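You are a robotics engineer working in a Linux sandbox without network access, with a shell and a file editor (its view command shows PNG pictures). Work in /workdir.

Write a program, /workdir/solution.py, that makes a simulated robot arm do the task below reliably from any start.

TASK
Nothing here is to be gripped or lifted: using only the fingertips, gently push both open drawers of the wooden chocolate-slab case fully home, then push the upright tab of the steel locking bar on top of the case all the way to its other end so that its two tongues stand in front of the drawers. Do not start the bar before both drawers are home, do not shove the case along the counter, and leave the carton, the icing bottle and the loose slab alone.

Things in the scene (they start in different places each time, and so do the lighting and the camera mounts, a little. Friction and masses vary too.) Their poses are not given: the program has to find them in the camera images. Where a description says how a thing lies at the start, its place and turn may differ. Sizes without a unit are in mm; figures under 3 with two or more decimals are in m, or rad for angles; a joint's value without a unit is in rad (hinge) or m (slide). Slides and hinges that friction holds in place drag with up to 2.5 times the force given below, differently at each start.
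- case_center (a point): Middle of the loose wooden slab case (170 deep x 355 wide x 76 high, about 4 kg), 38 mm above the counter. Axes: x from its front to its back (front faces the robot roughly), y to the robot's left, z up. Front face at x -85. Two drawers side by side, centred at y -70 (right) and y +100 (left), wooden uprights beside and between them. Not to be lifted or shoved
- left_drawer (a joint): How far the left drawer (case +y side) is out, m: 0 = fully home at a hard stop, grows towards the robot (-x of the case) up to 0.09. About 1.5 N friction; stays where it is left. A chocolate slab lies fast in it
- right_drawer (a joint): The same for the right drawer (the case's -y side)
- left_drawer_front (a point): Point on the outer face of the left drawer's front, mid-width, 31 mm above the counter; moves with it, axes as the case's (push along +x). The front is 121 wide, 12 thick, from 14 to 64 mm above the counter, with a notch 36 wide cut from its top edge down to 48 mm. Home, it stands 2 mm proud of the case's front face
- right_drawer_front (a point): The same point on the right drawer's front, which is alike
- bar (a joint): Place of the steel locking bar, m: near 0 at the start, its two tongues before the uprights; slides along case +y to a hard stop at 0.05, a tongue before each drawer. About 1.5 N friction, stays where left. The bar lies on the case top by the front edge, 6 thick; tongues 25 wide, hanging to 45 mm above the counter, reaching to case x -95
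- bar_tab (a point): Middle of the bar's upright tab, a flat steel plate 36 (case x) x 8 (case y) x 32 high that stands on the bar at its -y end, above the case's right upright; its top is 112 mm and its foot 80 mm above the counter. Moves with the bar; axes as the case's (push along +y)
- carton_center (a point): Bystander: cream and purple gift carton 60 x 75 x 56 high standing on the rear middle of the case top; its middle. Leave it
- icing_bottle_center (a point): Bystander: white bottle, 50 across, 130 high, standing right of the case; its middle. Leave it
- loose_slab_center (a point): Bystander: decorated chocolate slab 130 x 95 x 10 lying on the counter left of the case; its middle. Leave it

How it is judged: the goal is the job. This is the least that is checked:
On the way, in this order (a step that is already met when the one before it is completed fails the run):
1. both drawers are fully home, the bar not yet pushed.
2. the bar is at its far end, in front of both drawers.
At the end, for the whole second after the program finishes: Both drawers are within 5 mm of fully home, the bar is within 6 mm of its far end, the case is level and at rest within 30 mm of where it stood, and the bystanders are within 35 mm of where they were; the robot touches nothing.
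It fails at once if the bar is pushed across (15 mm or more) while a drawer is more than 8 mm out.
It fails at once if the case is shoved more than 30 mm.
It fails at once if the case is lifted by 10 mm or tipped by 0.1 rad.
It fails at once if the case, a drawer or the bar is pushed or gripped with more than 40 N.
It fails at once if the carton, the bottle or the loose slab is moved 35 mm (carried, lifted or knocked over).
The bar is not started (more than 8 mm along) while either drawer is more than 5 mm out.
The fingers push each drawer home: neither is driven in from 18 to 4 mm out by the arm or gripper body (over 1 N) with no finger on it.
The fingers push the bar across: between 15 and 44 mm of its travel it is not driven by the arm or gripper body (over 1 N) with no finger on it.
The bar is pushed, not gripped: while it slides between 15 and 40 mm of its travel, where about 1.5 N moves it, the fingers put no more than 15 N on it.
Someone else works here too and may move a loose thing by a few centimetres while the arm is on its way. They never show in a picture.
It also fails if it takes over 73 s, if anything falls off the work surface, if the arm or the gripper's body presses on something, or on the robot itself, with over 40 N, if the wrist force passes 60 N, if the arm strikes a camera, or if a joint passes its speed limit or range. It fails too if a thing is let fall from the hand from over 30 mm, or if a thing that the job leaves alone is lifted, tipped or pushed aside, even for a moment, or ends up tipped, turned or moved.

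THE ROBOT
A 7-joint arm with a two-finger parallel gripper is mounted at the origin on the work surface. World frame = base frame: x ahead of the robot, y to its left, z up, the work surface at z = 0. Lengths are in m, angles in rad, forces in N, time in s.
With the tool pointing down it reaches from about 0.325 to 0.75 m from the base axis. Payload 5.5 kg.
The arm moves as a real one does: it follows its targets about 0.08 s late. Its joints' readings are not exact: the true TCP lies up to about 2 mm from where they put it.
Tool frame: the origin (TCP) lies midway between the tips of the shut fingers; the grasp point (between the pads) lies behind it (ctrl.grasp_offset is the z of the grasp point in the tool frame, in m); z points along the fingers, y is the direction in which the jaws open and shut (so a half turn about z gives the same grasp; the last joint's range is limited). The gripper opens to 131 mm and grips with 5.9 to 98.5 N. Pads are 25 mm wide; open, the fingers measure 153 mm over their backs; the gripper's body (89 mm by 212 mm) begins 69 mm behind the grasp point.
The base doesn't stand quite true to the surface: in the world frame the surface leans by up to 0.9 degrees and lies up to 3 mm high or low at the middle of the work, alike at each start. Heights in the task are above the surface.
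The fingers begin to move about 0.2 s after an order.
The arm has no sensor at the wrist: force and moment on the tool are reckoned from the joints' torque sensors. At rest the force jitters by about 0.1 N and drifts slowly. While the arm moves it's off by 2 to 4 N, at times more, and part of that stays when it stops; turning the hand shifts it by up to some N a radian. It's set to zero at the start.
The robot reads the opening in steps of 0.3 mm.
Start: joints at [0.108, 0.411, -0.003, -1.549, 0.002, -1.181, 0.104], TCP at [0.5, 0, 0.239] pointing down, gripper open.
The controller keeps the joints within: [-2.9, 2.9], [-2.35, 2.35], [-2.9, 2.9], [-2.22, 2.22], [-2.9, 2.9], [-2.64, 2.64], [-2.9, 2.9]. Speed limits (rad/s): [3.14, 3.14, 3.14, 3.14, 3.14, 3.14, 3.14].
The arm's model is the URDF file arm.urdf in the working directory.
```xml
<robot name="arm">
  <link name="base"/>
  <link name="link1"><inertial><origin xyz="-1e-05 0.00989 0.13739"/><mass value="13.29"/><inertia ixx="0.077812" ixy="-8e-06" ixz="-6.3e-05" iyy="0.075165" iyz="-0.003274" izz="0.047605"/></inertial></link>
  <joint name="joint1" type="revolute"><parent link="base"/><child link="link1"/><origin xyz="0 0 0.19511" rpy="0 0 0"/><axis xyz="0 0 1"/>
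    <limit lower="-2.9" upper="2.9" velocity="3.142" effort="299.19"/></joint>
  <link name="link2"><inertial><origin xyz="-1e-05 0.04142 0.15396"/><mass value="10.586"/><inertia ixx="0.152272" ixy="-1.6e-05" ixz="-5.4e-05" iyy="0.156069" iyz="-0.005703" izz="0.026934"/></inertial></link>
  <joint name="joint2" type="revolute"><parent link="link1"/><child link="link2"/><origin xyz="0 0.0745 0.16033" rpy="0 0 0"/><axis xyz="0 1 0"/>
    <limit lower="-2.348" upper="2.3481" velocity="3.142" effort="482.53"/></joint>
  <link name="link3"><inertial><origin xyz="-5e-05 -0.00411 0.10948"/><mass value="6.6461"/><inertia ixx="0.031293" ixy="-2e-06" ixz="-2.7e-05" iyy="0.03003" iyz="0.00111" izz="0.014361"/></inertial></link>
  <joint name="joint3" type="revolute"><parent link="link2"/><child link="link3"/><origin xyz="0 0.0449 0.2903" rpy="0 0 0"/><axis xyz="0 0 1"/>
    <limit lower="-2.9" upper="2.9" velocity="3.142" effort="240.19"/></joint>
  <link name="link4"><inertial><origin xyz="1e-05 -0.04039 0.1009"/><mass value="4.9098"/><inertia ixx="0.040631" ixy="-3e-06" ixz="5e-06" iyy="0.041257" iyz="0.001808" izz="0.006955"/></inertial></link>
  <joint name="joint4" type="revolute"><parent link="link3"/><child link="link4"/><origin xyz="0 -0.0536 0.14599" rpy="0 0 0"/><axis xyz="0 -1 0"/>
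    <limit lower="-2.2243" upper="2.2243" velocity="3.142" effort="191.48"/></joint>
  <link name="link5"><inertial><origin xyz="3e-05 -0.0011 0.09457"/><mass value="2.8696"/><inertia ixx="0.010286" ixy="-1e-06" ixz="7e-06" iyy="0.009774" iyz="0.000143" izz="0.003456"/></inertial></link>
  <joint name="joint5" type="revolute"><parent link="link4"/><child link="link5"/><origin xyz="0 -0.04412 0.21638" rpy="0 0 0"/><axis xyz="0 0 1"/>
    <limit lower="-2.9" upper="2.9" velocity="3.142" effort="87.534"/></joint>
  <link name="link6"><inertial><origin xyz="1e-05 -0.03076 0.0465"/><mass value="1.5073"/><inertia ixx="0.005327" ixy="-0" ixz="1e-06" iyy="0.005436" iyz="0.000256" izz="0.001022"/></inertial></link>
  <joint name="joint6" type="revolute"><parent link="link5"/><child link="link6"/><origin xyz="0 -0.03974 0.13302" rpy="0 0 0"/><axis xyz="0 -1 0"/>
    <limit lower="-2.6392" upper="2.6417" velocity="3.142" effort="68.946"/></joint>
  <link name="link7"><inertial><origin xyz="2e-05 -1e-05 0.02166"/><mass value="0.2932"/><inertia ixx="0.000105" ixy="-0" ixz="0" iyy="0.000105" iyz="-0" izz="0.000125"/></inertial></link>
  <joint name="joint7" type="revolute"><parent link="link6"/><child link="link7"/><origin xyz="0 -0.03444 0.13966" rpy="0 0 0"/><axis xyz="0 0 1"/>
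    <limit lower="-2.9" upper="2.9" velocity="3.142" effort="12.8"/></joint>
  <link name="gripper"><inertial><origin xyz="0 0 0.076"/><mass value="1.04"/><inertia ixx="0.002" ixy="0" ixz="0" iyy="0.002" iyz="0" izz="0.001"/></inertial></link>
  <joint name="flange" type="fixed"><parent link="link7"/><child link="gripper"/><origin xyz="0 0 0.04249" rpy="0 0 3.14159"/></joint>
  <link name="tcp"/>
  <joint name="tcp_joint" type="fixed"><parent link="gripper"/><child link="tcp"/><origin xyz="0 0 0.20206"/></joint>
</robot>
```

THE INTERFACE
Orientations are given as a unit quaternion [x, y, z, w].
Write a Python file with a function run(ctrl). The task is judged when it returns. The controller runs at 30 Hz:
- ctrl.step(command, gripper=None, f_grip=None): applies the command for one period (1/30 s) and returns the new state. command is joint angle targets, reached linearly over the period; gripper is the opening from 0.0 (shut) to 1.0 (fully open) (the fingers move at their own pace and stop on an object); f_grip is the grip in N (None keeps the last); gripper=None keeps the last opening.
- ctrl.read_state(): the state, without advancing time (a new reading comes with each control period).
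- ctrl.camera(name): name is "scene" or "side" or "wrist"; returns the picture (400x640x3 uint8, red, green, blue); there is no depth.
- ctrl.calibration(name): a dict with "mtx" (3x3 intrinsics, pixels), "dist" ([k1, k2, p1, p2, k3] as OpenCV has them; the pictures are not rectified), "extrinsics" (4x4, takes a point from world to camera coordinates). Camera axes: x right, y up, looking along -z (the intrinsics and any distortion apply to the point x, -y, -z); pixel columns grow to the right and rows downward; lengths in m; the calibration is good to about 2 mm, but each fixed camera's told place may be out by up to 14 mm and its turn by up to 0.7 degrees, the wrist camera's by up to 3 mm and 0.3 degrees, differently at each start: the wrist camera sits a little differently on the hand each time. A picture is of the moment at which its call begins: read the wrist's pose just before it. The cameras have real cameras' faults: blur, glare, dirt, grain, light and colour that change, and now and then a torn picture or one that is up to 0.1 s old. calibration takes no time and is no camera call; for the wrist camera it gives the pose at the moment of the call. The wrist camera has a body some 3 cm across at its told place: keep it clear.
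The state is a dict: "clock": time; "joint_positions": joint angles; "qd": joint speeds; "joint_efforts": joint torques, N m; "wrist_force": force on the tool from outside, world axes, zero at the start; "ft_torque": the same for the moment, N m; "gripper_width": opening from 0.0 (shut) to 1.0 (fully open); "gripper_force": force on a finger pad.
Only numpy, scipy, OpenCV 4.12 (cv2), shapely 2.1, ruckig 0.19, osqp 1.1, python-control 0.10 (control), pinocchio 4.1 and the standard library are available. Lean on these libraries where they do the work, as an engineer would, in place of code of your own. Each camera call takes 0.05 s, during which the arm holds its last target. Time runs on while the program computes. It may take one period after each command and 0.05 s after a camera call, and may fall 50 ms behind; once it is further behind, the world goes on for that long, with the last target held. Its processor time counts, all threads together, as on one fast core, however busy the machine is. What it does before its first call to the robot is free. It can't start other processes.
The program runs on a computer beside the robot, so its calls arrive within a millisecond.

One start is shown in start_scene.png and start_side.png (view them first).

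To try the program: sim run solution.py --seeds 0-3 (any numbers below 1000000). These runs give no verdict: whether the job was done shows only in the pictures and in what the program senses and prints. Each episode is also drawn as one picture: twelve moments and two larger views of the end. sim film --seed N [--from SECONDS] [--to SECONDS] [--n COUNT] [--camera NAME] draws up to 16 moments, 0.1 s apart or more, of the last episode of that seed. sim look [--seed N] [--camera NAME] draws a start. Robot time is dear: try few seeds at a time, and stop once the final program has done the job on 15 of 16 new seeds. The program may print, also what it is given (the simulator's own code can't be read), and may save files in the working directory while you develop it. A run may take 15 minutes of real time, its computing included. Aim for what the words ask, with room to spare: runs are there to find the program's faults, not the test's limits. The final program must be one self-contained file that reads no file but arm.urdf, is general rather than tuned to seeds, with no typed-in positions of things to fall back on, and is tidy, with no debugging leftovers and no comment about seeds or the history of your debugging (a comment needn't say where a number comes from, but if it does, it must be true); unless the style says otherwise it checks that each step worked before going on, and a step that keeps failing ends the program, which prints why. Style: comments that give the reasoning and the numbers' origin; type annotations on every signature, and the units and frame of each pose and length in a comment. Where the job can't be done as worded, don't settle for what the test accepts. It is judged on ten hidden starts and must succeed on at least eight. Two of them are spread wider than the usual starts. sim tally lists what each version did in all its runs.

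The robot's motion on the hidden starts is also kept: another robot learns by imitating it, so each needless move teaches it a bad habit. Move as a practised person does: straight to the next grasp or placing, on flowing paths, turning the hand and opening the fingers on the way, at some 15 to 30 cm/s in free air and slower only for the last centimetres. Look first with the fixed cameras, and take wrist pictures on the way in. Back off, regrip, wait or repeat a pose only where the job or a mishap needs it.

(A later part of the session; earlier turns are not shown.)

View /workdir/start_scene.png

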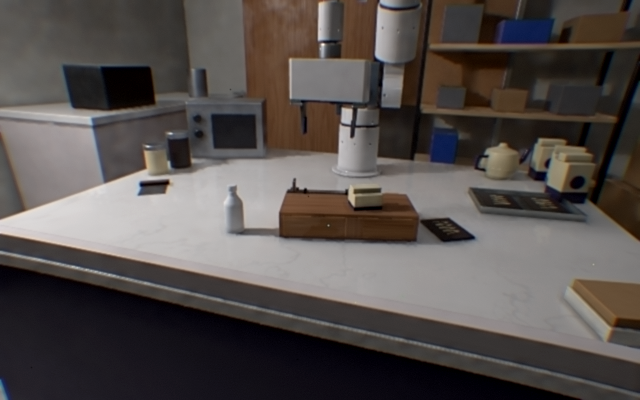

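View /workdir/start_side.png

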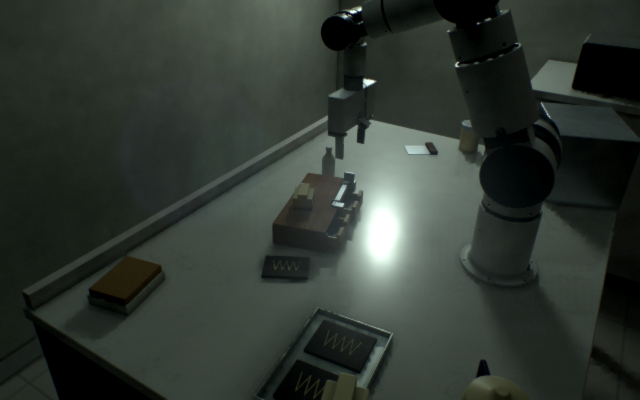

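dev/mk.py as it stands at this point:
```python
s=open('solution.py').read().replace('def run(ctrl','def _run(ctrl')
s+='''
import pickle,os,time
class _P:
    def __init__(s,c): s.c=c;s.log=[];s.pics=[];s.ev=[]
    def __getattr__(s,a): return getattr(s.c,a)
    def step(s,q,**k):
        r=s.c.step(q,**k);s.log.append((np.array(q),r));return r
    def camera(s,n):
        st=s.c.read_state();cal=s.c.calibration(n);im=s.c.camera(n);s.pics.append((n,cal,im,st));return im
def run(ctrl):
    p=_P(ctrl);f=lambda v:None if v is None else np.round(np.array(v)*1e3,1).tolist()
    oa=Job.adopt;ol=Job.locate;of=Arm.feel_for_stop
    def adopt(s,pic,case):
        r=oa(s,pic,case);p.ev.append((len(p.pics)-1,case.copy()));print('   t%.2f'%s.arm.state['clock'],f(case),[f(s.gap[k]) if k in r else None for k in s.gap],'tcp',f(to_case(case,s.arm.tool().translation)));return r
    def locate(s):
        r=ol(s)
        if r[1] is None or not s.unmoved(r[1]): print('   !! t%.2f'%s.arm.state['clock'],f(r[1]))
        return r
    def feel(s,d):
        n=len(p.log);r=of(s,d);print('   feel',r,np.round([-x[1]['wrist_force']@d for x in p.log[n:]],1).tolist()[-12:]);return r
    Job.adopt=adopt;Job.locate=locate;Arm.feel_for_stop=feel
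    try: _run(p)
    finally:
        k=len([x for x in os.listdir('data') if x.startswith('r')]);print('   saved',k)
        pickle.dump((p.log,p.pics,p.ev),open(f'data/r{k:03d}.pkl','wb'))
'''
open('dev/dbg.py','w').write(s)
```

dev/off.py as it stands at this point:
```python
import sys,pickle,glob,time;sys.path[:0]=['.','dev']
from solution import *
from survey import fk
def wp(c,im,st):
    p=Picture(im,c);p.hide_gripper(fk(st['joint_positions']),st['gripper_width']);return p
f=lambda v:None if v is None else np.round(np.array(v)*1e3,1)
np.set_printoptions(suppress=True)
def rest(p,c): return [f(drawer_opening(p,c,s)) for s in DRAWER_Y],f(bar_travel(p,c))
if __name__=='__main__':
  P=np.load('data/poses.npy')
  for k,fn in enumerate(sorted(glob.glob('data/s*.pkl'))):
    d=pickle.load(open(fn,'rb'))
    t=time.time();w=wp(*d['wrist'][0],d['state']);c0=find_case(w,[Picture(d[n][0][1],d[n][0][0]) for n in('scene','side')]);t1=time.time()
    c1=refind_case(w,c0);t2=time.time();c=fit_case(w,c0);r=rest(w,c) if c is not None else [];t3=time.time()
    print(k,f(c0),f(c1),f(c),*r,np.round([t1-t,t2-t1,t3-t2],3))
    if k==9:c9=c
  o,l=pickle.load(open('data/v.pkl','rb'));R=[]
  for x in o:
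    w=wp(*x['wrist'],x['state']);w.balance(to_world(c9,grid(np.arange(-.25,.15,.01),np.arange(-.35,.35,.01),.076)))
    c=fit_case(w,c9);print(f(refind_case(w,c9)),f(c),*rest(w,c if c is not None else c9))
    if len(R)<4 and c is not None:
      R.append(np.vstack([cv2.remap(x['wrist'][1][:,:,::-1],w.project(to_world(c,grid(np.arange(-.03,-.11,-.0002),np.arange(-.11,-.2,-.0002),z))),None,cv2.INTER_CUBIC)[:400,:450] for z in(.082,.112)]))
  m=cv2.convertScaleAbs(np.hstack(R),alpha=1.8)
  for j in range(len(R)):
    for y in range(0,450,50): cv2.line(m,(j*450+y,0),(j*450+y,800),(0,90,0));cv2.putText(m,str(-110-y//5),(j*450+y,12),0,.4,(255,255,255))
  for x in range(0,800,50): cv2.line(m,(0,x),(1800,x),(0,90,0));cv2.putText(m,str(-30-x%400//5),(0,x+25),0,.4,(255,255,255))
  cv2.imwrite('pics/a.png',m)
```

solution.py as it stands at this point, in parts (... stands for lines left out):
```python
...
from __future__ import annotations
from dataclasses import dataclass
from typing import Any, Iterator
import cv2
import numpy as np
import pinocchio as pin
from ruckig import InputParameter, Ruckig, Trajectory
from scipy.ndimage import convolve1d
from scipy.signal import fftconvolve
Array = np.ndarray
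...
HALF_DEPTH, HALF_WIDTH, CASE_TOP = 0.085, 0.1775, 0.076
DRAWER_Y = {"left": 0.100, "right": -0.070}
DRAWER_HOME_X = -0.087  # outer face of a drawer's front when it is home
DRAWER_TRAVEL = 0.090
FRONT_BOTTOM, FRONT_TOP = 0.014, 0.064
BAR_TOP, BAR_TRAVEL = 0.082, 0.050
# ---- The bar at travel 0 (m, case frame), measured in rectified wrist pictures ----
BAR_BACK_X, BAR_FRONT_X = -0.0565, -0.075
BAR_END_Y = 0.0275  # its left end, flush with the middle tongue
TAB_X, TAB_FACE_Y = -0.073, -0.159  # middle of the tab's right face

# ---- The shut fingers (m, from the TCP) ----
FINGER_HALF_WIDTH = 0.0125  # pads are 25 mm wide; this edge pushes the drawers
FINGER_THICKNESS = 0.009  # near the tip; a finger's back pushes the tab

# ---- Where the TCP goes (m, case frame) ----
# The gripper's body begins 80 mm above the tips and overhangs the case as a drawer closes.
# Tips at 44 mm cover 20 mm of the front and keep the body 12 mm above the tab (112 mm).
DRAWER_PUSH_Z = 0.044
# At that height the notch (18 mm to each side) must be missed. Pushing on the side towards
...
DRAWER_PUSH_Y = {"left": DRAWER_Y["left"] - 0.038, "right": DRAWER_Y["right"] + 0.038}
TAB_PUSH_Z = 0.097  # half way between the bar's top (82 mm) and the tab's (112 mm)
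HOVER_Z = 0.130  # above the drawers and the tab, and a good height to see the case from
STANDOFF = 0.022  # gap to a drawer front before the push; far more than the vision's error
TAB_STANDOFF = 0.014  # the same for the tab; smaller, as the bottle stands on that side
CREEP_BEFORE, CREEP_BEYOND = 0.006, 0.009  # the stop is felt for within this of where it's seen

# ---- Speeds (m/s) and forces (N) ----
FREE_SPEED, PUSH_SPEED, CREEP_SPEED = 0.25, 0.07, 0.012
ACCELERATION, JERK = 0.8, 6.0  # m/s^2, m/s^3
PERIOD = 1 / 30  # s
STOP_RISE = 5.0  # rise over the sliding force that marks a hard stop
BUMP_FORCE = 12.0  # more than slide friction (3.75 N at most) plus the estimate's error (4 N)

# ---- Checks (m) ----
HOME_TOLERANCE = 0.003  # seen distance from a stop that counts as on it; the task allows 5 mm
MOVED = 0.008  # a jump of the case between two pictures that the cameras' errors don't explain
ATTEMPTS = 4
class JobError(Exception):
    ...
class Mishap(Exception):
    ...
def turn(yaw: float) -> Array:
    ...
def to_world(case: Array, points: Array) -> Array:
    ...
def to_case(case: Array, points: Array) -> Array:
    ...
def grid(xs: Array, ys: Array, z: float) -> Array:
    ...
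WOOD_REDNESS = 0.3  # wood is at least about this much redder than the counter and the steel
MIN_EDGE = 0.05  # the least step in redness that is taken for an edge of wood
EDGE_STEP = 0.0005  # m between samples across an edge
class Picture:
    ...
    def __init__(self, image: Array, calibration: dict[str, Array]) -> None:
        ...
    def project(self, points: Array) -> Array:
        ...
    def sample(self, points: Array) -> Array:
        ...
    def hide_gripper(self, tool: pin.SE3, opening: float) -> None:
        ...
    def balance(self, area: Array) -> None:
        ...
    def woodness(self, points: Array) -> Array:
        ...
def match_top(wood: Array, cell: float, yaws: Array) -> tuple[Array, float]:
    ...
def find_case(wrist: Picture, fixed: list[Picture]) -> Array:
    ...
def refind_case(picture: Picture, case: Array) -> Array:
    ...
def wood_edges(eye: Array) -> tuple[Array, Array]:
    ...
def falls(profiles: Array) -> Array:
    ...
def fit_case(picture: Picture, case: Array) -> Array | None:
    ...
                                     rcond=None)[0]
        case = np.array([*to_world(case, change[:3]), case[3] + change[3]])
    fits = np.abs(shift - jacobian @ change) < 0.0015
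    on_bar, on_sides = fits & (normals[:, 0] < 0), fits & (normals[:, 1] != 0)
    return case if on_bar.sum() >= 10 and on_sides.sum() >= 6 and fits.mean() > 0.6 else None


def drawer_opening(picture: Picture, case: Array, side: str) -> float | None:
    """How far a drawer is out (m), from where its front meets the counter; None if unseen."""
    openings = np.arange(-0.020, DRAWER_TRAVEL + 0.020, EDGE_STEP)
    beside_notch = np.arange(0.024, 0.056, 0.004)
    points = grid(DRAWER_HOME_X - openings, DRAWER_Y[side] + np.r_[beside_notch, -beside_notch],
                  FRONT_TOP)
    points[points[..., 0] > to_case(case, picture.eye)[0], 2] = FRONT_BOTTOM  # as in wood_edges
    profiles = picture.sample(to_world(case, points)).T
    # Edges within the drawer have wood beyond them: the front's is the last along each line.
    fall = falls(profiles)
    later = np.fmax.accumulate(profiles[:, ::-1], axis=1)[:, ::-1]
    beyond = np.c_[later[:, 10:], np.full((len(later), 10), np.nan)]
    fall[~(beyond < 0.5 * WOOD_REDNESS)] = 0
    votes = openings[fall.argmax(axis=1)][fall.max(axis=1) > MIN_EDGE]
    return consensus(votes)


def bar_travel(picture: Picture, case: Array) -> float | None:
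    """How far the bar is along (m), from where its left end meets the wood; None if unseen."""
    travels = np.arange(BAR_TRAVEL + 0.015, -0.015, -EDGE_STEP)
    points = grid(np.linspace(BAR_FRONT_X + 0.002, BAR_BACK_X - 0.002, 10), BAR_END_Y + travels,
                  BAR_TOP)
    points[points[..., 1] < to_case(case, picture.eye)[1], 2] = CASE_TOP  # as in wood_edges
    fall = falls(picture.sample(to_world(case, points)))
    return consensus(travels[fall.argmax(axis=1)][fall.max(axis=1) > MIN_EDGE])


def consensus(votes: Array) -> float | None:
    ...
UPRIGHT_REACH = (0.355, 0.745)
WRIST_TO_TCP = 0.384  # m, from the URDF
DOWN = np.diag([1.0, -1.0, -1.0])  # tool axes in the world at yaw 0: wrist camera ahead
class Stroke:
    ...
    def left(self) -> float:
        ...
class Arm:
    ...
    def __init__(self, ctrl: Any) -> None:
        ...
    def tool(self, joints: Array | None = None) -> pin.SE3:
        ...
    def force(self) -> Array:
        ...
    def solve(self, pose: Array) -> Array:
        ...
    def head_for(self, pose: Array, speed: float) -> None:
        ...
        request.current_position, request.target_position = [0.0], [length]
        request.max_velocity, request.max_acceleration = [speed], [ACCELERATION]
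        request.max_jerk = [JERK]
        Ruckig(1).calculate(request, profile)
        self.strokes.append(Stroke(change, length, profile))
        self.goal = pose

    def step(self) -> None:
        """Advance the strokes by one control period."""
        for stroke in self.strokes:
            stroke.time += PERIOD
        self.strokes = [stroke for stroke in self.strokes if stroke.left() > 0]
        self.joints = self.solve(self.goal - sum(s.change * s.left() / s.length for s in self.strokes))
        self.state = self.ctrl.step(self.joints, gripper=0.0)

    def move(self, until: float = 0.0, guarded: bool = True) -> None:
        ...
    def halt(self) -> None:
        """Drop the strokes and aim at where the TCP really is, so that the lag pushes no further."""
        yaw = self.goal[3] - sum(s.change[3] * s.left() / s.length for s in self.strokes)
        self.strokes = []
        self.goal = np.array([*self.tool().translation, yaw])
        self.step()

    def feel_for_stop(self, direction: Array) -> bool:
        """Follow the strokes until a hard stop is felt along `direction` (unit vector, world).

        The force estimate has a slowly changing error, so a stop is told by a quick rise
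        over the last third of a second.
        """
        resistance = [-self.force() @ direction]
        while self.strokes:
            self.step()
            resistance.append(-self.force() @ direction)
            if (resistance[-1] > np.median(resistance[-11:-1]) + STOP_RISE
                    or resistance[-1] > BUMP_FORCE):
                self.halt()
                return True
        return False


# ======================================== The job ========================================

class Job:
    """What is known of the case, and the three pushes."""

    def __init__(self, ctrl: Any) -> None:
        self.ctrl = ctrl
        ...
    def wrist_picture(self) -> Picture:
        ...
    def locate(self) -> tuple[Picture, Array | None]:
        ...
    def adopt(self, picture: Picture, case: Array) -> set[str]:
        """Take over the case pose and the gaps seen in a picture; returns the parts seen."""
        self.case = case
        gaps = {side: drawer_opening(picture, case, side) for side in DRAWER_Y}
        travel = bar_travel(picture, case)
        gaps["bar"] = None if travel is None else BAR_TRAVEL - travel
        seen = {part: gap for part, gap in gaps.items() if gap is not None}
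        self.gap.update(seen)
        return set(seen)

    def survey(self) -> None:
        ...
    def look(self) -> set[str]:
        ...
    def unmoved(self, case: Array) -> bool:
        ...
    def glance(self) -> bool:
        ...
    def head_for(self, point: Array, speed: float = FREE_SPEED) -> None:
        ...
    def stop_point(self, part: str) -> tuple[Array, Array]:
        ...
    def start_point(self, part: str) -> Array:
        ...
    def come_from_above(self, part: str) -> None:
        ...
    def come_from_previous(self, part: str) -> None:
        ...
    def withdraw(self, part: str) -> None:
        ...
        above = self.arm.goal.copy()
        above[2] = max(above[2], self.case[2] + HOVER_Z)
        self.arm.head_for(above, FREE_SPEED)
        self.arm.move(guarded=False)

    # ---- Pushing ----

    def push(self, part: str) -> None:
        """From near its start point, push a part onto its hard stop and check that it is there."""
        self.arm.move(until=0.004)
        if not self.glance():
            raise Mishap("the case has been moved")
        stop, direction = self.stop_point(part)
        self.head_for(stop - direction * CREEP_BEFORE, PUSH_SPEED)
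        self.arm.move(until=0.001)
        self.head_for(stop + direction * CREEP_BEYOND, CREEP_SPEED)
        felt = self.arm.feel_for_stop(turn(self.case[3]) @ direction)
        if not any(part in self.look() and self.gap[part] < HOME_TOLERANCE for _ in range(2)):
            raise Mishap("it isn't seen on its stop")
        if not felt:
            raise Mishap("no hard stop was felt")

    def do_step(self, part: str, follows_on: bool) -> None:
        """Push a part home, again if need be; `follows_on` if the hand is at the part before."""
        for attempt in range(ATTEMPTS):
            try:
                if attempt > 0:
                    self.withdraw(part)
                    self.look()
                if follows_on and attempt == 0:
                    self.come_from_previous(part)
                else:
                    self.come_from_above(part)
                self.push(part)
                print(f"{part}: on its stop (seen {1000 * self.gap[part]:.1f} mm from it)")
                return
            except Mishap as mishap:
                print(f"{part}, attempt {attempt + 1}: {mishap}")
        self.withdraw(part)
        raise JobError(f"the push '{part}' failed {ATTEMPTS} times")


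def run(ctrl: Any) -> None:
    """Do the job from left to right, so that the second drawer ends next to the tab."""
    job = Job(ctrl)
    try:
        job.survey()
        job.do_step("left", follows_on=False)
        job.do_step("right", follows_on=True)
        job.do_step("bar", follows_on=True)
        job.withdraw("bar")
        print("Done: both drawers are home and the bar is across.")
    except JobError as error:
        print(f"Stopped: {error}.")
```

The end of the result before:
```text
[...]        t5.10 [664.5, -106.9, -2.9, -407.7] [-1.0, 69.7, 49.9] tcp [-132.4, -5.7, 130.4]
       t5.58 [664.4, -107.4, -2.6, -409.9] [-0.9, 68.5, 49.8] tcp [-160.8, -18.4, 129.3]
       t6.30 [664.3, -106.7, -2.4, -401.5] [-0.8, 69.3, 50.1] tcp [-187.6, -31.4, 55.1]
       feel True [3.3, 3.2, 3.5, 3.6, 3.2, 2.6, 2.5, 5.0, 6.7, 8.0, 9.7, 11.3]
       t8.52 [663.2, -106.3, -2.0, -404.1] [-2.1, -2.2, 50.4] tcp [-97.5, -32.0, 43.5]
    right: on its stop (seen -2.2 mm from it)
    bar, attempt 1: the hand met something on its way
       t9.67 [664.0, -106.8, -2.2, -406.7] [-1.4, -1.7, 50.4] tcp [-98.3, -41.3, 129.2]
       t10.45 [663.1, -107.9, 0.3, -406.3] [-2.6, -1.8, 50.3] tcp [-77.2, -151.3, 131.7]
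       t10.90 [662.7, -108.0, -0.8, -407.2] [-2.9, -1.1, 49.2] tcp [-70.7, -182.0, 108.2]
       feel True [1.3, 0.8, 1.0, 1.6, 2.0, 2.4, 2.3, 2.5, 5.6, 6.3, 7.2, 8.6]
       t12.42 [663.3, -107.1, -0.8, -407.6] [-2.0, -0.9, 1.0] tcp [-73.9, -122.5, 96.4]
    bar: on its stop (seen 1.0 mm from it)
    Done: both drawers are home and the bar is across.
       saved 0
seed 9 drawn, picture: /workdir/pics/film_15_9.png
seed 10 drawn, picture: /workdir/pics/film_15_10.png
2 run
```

```bash
cd /workdir; python3 - <<'E'
import pickle,cv2,numpy as np,sys
sys.path[:0]=['.','dev']
from off import *
R=[]
for k,idx in((1,(5,9,13)),(0,(5,9,13))):
    log,pics,ev=pickle.load(open(f'data/r{k:03d}.pkl','rb'));a=[];b=[]
    for i in idx:
        n,cal,im,st=pics[i];w=wp(cal,im,st);a.append(im[:260,:,::-1]);b.append(cv2.cvtColor(np.clip(np.nan_to_num(w.redness[:260])*400+40,0,255).astype('u1'),8))
    R+=[np.hstack(a),np.hstack(b)]
cv2.imwrite('pics/a.png',np.vstack(R))
E
```

View /workdir/pics/a.png

View /workdir/pics/film_15_9.png

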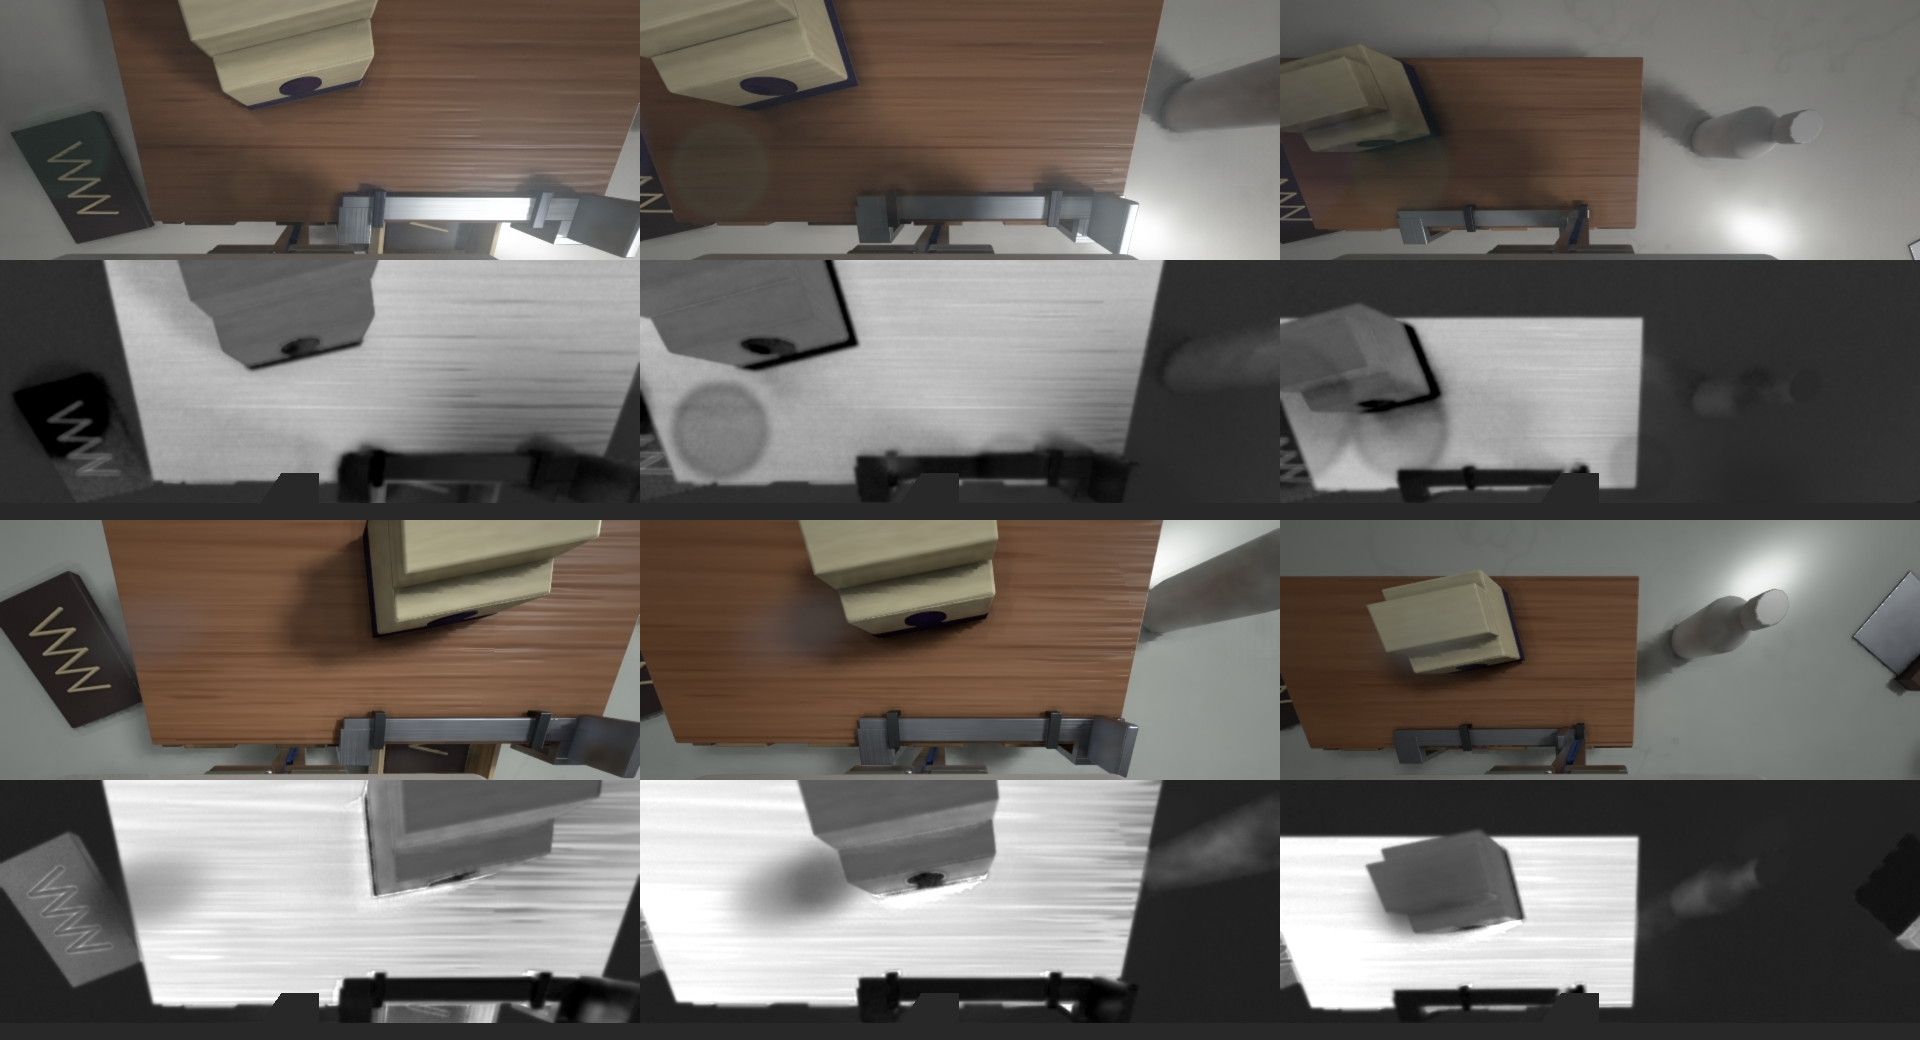

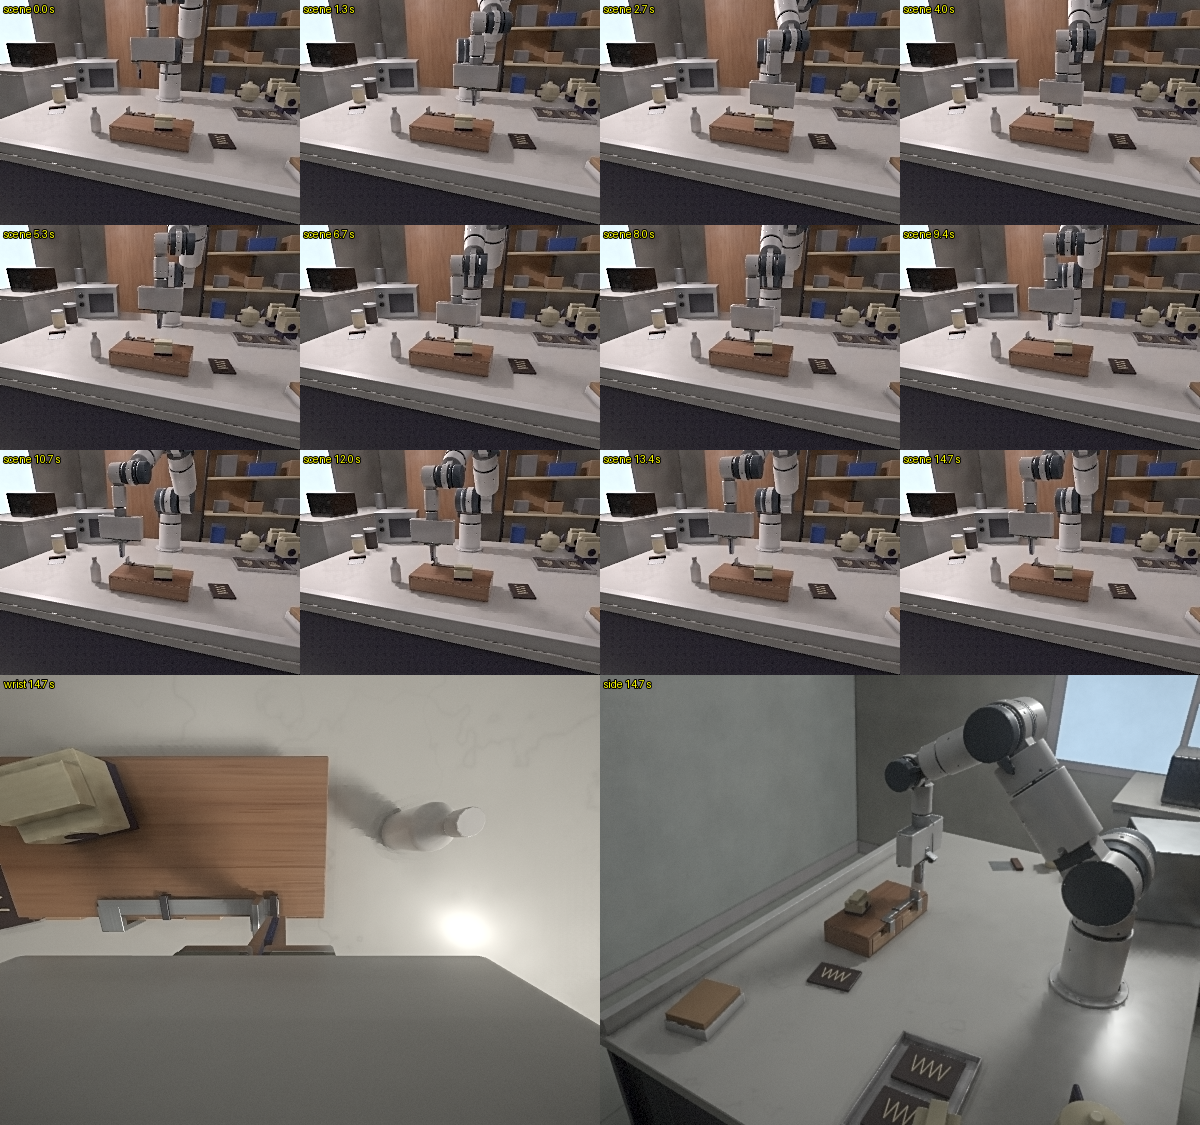

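```bash
cd /workdir; python3 - <<'E'
s=open('solution.py').read()
a=s.index('def drawer_opening');b=s.index('def bar_travel')
s=s[:a]+'''def drawer_opening(picture: Picture, case: Array, side: str, at_most: float) -> float | None:
    """How far a drawer is out (m), from where its front meets the counter; None if unseen.

    The dark slab in the drawer can pass for counter, so the picture must show the way out to
    `at_most` (m), the furthest that the front can be.
    """
    openings = np.arange(-0.020, DRAWER_TRAVEL + 0.020, EDGE_STEP)
    beside_notch = np.arange(0.022, 0.057, 0.002)  # the last ones run along the side walls
    points = grid(DRAWER_HOME_X - openings, DRAWER_Y[side] + np.r_[beside_notch, -beside_notch],
                  FRONT_TOP)
    points[points[..., 0] > to_case(case, picture.eye)[0], 2] = FRONT_BOTTOM  # as in wood_edges
    profiles = picture.sample(to_world(case, points)).T
    profiles = profiles[np.isfinite(profiles[:, np.abs(openings - at_most - 0.004).argmin()])]
    # There are edges within the drawer too: the front's is the one where the wood ends.
    wooden = openings[(profiles > 0.5 * WOOD_REDNESS).sum(axis=0) >= 3]
    if len(wooden) == 0:
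        return None
    fall = falls(profiles) * (np.abs(openings - wooden[-1]) < 0.006)
    return consensus(openings[fall.argmax(axis=1)][fall.max(axis=1) > MIN_EDGE])


'''+s[b:]
s=s.replace("drawer_opening(picture, case, side) for","drawer_opening(picture, case, side, self.gap[side]) for")
a=s.index('    def step(self)');b=s.index('    def feel_for_stop')
s=s[:a]+'''    def target(self) -> Array:
        """The TCP pose that the strokes have got to."""
        return self.goal - sum(s.change * s.left() / s.length for s in self.strokes)

    def step(self) -> None:
        """Advance the strokes by one control period."""
        for stroke in self.strokes:
            stroke.time += PERIOD
        self.strokes = [stroke for stroke in self.strokes if stroke.left() > 0]
        self.joints = self.solve(self.target())
        self.state = self.ctrl.step(self.joints, gripper=0.0)

    def move(self, until: float = 0.0, guarded: bool = True) -> None:
        """Follow the strokes until at most `until` m is left; if guarded, stop at a bump.

        Only force against the motion is a bump: leaving a contact is always allowed.
        """
        while sum(stroke.left() for stroke in self.strokes) > until:
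            before = self.target()
            self.step()
            heading = (self.target() - before)[:3]
            if guarded and -self.force() @ heading > BUMP_FORCE * np.linalg.norm(heading):
                self.halt()
                raise Mishap("the hand met something on its way")

    def halt(self) -> None:
        """Drop the strokes and aim at where the TCP really is, so that the lag pushes no further."""
        self.goal = np.array([*self.tool().translation, self.target()[3]])
        self.strokes = []
        self.step()

'''+s[b:]
a=s.index('    def feel_for_stop');b=s.index('# ======================================== The job')
s=s[:a]+'''    def feel_for_stop(self, direction: Array) -> None:
        """Follow the strokes, but halt once a hard stop is felt along `direction` (unit, world).

        The force estimate has a slowly changing error, so a stop is told by a quick rise
        over the last half second.
        """
        resistance = [-self.force() @ direction]
        while self.strokes:
            self.step()
            resistance.append(-self.force() @ direction)
            if resistance[-1] > min(np.median(resistance[-16:-1]) + STOP_RISE, BUMP_FORCE):
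                self.halt()


'''+s[b:]
a=s.index('    def push(self')
s=s[:a]+'''    def push(self, part: str) -> None:
        """From near its start point, push a part onto its hard stop."""
        self.arm.move(until=0.004)
        if not self.glance():
            raise Mishap("the case has been moved")
        stop, direction = self.stop_point(part)
        self.head_for(stop - direction * CREEP_BEFORE, PUSH_SPEED)
        self.arm.move(until=0.001)
        self.head_for(stop + direction * CREEP_BEYOND, CREEP_SPEED)
        self.arm.feel_for_stop(turn(self.case[3]) @ direction)
        # The part is now no further from its stop than the fingertips are.
        tips = to_case(self.case, self.arm.tool().translation)
        self.gap[part] = max(float((stop - tips) @ direction), 0.0)

    def seen_on_stop(self, part: str) -> bool:
        """Whether a part is on its hard stop in one of two new pictures."""
        return any(part in self.look() and self.gap[part] < HOME_TOLERANCE for _ in range(2))

    def do_step(self, part: str) -> None:
        """Push a part onto its stop and check it, again if need be."""
        for attempt in range(ATTEMPTS):
            try:
                if attempt > 0 and self.seen_on_stop(part):
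                    return
                # Only the push of the drawer before leaves the fingertips this low.
                if self.arm.goal[2] < self.case[2] + FRONT_TOP:
                    self.come_from_previous(part)
                else:
                    self.come_from_above(part)
                self.push(part)
                if self.seen_on_stop(part):
                    return
                raise Mishap("it isn't seen on its stop")
            except Mishap as mishap:
                print(f"{part}, attempt {attempt + 1}: {mishap}")
                self.withdraw(part)
        raise JobError(f"the push '{part}' failed {ATTEMPTS} times")


def run(ctrl: Any) -> None:
    """Do the job from left to right, so that the second drawer ends next to the tab."""
    job = Job(ctrl)
    try:
        job.survey()
        for part in ("left", "right", "bar"):
            job.do_step(part)
            print(f"{part}: on its stop (seen {1000 * job.gap[part]:.1f} mm from it)")
        job.withdraw("bar")
        print("Done: both drawers are home and the bar is across.")
    except JobError as error:
        print(f"Stopped: {error}.")
'''
s=s.replace("STOP_RISE = 5.0","STOP_RISE = 4.0").replace("FINGER_THICKNESS = 0.009  # near the tip; a finger's back","FINGER_THICKNESS = 0.011  # (153 - 131) / 2; a finger's back")
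open('solution.py','w').write(s)
E
sed -i 's/drawer_opening(p,c,s))/drawer_opening(p,c,s,.09))/' dev/off.py; python3 dev/off.py | cut -c50-; python3 dev/mk.py; sim run dev/dbg.py --seeds 0-3
```

```text
9.8] [560.8  -3.2  -0.5 -60.7] [None, None] 0.9 [0.091 0.009 0.012]
8.3] [592.7  93.2  -2.4 616. ] [np.float64(33.7), np.float64(48.0)] 1.9 [0.081 0.009 0.01 ]
9.6] [632.7  63.3  -2.  167.1] [np.float64(78.3), np.float64(62.7)] 3.1 [0.075 0.011 0.01 ]
 0.] [ 584.9 -151.5   -2.    -9.8] [np.float64(41.2), None] 2.3 [0.075 0.009 0.011]
 0.  -209.4] [ 668.4    1.5   -3.9 -214.4] [np.float64(78.8), np.float64(75.9)] 0.4 [0.074 0.009 0.011]
 0.  -279.3] [ 600.3  148.3   -1.6 -299.9] [np.float64(46.2), None] 3.9 [0.148 0.022 0.018]
 0.  -209.4] [ 550.3 -109.8   -1.9 -211.8] [np.float64(30.0), None] 4.2 [0.153 0.018 0.017]
 0.  -628.3] [ 639.1    6.6   -2.  -626.1] [np.float64(81.3), np.float64(69.2)] 4.0 [0.073 0.01  0.01 ]
9.6] [605.5 126.6  -2.  154.2] [None, np.float64(57.9)] 4.5 [0.082 0.01  0.01 ]
4.3  51.9  -0.4 -34.6] [np.float64(42.6), np.float64(64.0)] 2.4 [0.192 0.024 0.02 ]
  0.  -418.9] [ 665.2 -104.6   -4.8 -418.4] [np.float64(35.6), np.float64(69.2)] -0.0 [0.184 0.011 0.01 ]
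  0.  -418.9] [ 580.9   17.2   -3.1 -412.8] [np.float64(61.6), np.float64(52.9)] 5.6 [0.087 0.01  0.011]
4] [np.float64(41.5), np.float64(63.5)] 2.0
3] [np.float64(42.0), np.float64(63.8)] 1.4
7] [np.float64(42.5), np.float64(63.8)] 3.1
1] [np.float64(41.3), np.float64(63.8)] 3.5
2] [np.float64(40.8), np.float64(65.6)] -0.7
1] [np.float64(41.6), np.float64(63.7)] 2.9
seed 0: ran (12.87 s, 0.07 s of it while the program computed)
  peaks (forces smoothed over 0.04 s; joint_speed as a share of its limit): {'wrist_N': 10.94, 'joint_speed': 0.23}
  printed:
       t0.10 [560.8, -3.3, -0.6, -60.7] [None, None, 49.1] tcp [-61.0, 0.6, 238.9]
       t1.15 [560.9, -2.6, -1.7, -50.3] [71.9, 56.5, 48.4] tcp [-180.9, 53.7, 152.6]
       t1.87 [562.0, -2.9, -1.8, -58.6] [73.4, 55.5, 49.9] tcp [-192.2, 61.8, 57.3]
       feel None [5.4, 5.4, 5.5, 5.4, 5.0, 5.5, 5.2, 5.4, 7.4, 8.7, 10.2, 11.6]
       t4.05 [560.1, -3.1, -0.7, -54.3] [-2.2, None, 50.1] tcp [-97.4, 63.1, 42.7]
    left: on its stop (seen -2.2 mm from it)
       t5.23 [561.7, -4.9, -0.2, -63.7] [-0.2, 54.9, 48.4] tcp [-177.7, -23.3, 43.3]
       feel None [3.4, 3.6, 3.9, 3.9, 4.1, 3.9, 3.9, 4.5, 6.1, 7.6, 9.0, 10.2]
       t7.22 [560.2, -3.3, 0.5, -57.1] [-2.2, -2.0, 49.1] tcp [-97.7, -32.5, 43.2]
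    right: on its stop (seen -2.0 mm from it)
       t8.83 [560.8, -5.7, 2.9, -63.5] [-1.8, -1.8, 49.3] tcp [-81.4, -182.7, 95.9]
       feel None [3.5, 3.3, 2.8, 2.6, 2.5, 2.6, 2.7, 4.7, 5.6, 6.2, 8.1, 9.2]
       t10.75 [560.5, -4.2, 1.5, -61.9] [-2.0, -1.0, 0.5] tcp [-72.9, -119.2, 98.5]
    bar: on its stop (seen 0.5 mm from it)
    Done: both drawers are home and the bar is across.
       saved 4
seed 1: ran (11.43 s)
  peaks (forces smoothed over 0.04 s; joint_speed as a share of its limit): {'wrist_N': 10.58, 'joint_speed': 0.25}
  printed:
       t0.10 [592.7, 93.2, -2.4, 615.9] [33.7, 48.0, 48.3] tcp [-128.9, -21.6, 240.7]
       t0.85 [590.8, 94.6, -4.3, 625.7] [33.2, 49.6, 49.1] tcp [-145.7, 36.5, 164.5]
       t1.57 [591.1, 92.1, -2.0, 616.3] [33.2, 48.1, 49.1] tcp [-148.4, 63.5, 53.9]
       feel None [1.2, 1.3, 1.3, 1.5, 1.3, 1.7, 1.8, 3.9, 4.4, 5.0, 5.8, 6.8]
       t3.08 [589.6, 91.0, -1.0, 617.0] [-1.8, None, 49.0] tcp [-97.9, 63.2, 42.8]
    left: on its stop (seen -1.8 mm from it)
       t4.23 [591.0, 91.9, -0.5, 613.5] [-2.9, 47.0, 48.8] tcp [-172.8, -24.2, 45.5]
       feel None [1.7, 2.1, 1.6, 1.6, 2.7, 2.3, 2.8, 3.7, 4.2, 5.5, 6.1, 7.0]
       t6.05 [589.1, 91.4, -0.4, 614.4] [-1.9, -1.5, 48.9] tcp [-97.8, -31.2, 43.6]
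    right: on its stop (seen -1.5 mm from it)
       t7.67 [590.1, 91.5, 1.1, 616.5] [-1.1, -0.3, 49.0] tcp [-86.7, -185.3, 97.7]
       feel None [2.1, 1.7, 2.3, 2.3, 2.8, 2.9, 3.1, 3.1, 5.2, 5.9, 6.8, 8.1]
       t9.32 [589.6, 91.8, 0.1, 614.1] [-1.3, 0.0, -0.1] tcp [-72.3, -121.9, 98.5]
    bar: on its stop (seen -0.1 mm from it)
    Done: both drawers are home and the bar is across.
       saved 5
seed 2: ran (12.83 s)
  peaks (forces smoothed over 0.04 s; joint_speed as a share of its limit): {'wrist_N': 10.11, 'joint_speed': 0.2}
  printed:
       t0.10 [632.7, 63.3, -2.0, 167.0] [78.4, 62.6, 47.0] tcp [-141.2, -39.3, 240.3]
       t0.95 [632.0, 64.2, -2.8, 175.1] [77.3, 63.1, 46.6] tcp [-183.0, 42.1, 158.8]
       t1.67 [632.7, 63.5, -2.5, 165.8] [79.0, 62.8, 48.0] tcp [-197.4, 61.2, 54.8]
       feel None [2.4, 2.3, 2.1, 2.3, 2.4, 2.6, 3.1, 2.4, 4.8, 5.7, 7.0, 8.4]
       t3.92 [633.0, 63.7, -1.2, 170.5] [0.0, None, 44.4] tcp [-99.2, 63.1, 42.4]
    left: on its stop (seen 0.0 mm from it)
       t5.10 [633.1, 62.2, -1.7, 169.1] [-1.0, 63.0, 45.6] tcp [-186.0, -23.4, 44.7]
       feel None [2.7, 2.8, 2.5, 2.8, 2.9, 2.9, 3.0, 4.2, 5.1, 5.9, 7.1, 8.6]
       t7.18 [631.1, 63.4, -1.1, 169.6] [-3.1, -0.7, 47.3] tcp [-97.2, -33.8, 43.2]
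    right: on its stop (seen -0.7 mm from it)
       t8.80 [632.5, 62.3, 1.0, 164.8] [-2.2, -1.6, 49.1] tcp [-83.1, -182.3, 95.1]
       feel None [4.7, 4.6, 5.0, 5.1, 5.1, 5.0, 5.1, 7.8, 7.7, 8.6, 9.7, 10.3]
       t10.72 [632.1, 63.6, -0.7, 164.4] [-1.5, -0.5, 0.7] tcp [-73.1, -119.0, 98.9]
    bar: on its stop (seen 0.7 mm from it)
    Done: both drawers are home and the bar is across.
       saved 3
seed 3: ran (11.87 s, 0.07 s of it while the program computed)
  peaks (forces smoothed over 0.04 s; joint_speed as a share of its limit): {'wrist_N': 11.14, 'joint_speed': 0.18}
  printed:
       t0.10 [584.9, -151.5, -2.0, -9.5] [41.1, None, 47.5] tcp [-86.4, 151.8, 240.3]
       t1.02 [584.7, -152.4, -2.3, -8.9] [40.7, 59.8, 45.8] tcp [-142.2, 83.8, 158.6]
       t1.73 [586.3, -151.5, -1.4, -17.2] [42.8, 60.7, 47.2] tcp [-161.7, 57.8, 54.3]
       feel None [4.5, 4.3, 4.0, 3.9, 4.0, 3.5, 3.7, 5.0, 6.4, 7.3, 8.6, 9.7]
       t3.32 [584.2, -151.2, -0.3, -7.2] [-2.0, None, 46.9] tcp [-99.3, 63.0, 42.8]
    left: on its stop (seen -2.0 mm from it)
       t4.50 [585.4, -152.8, 0.6, -5.3] [-5.4, 60.0, 45.6] tcp [-183.6, -22.4, 45.2]
       feel None [3.9, 3.7, 3.9, 3.8, 3.6, 4.1, 3.9, 5.0, 6.2, 7.3, 8.4, 9.8]
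       t6.42 [584.2, -151.2, 0.4, -8.6] [-1.6, -2.8, 46.5] tcp [-99.1, -33.3, 44.0]
    right: on its stop (seen -2.8 mm from it)
       t8.03 [584.8, -151.5, 2.9, -7.7] [-2.6, -2.2, 48.1] tcp [-83.9, -181.9, 95.3]
       feel None [4.6, 4.8, 4.8, 4.8, 4.7, 4.7, 4.6, 4.8, 7.3, 7.4, 8.7, 10.2]
       t9.75 [584.4, -151.3, 2.2, -9.2] [-2.2, -2.4, 2.1] tcp [-72.4, -120.2, 97.9]
    bar: on its stop (seen 2.1 mm from it)
    Done: both drawers are home and the bar is across.
       saved 2
seed 0 drawn, picture: /workdir/pics/film_19_0.png
seed 1 drawn, picture: /workdir/pics/film_19_1.png
seed 2 drawn, picture: /workdir/pics/film_19_2.png
seed 3 drawn, picture: /workdir/pics/film_19_3.png
4 run
```

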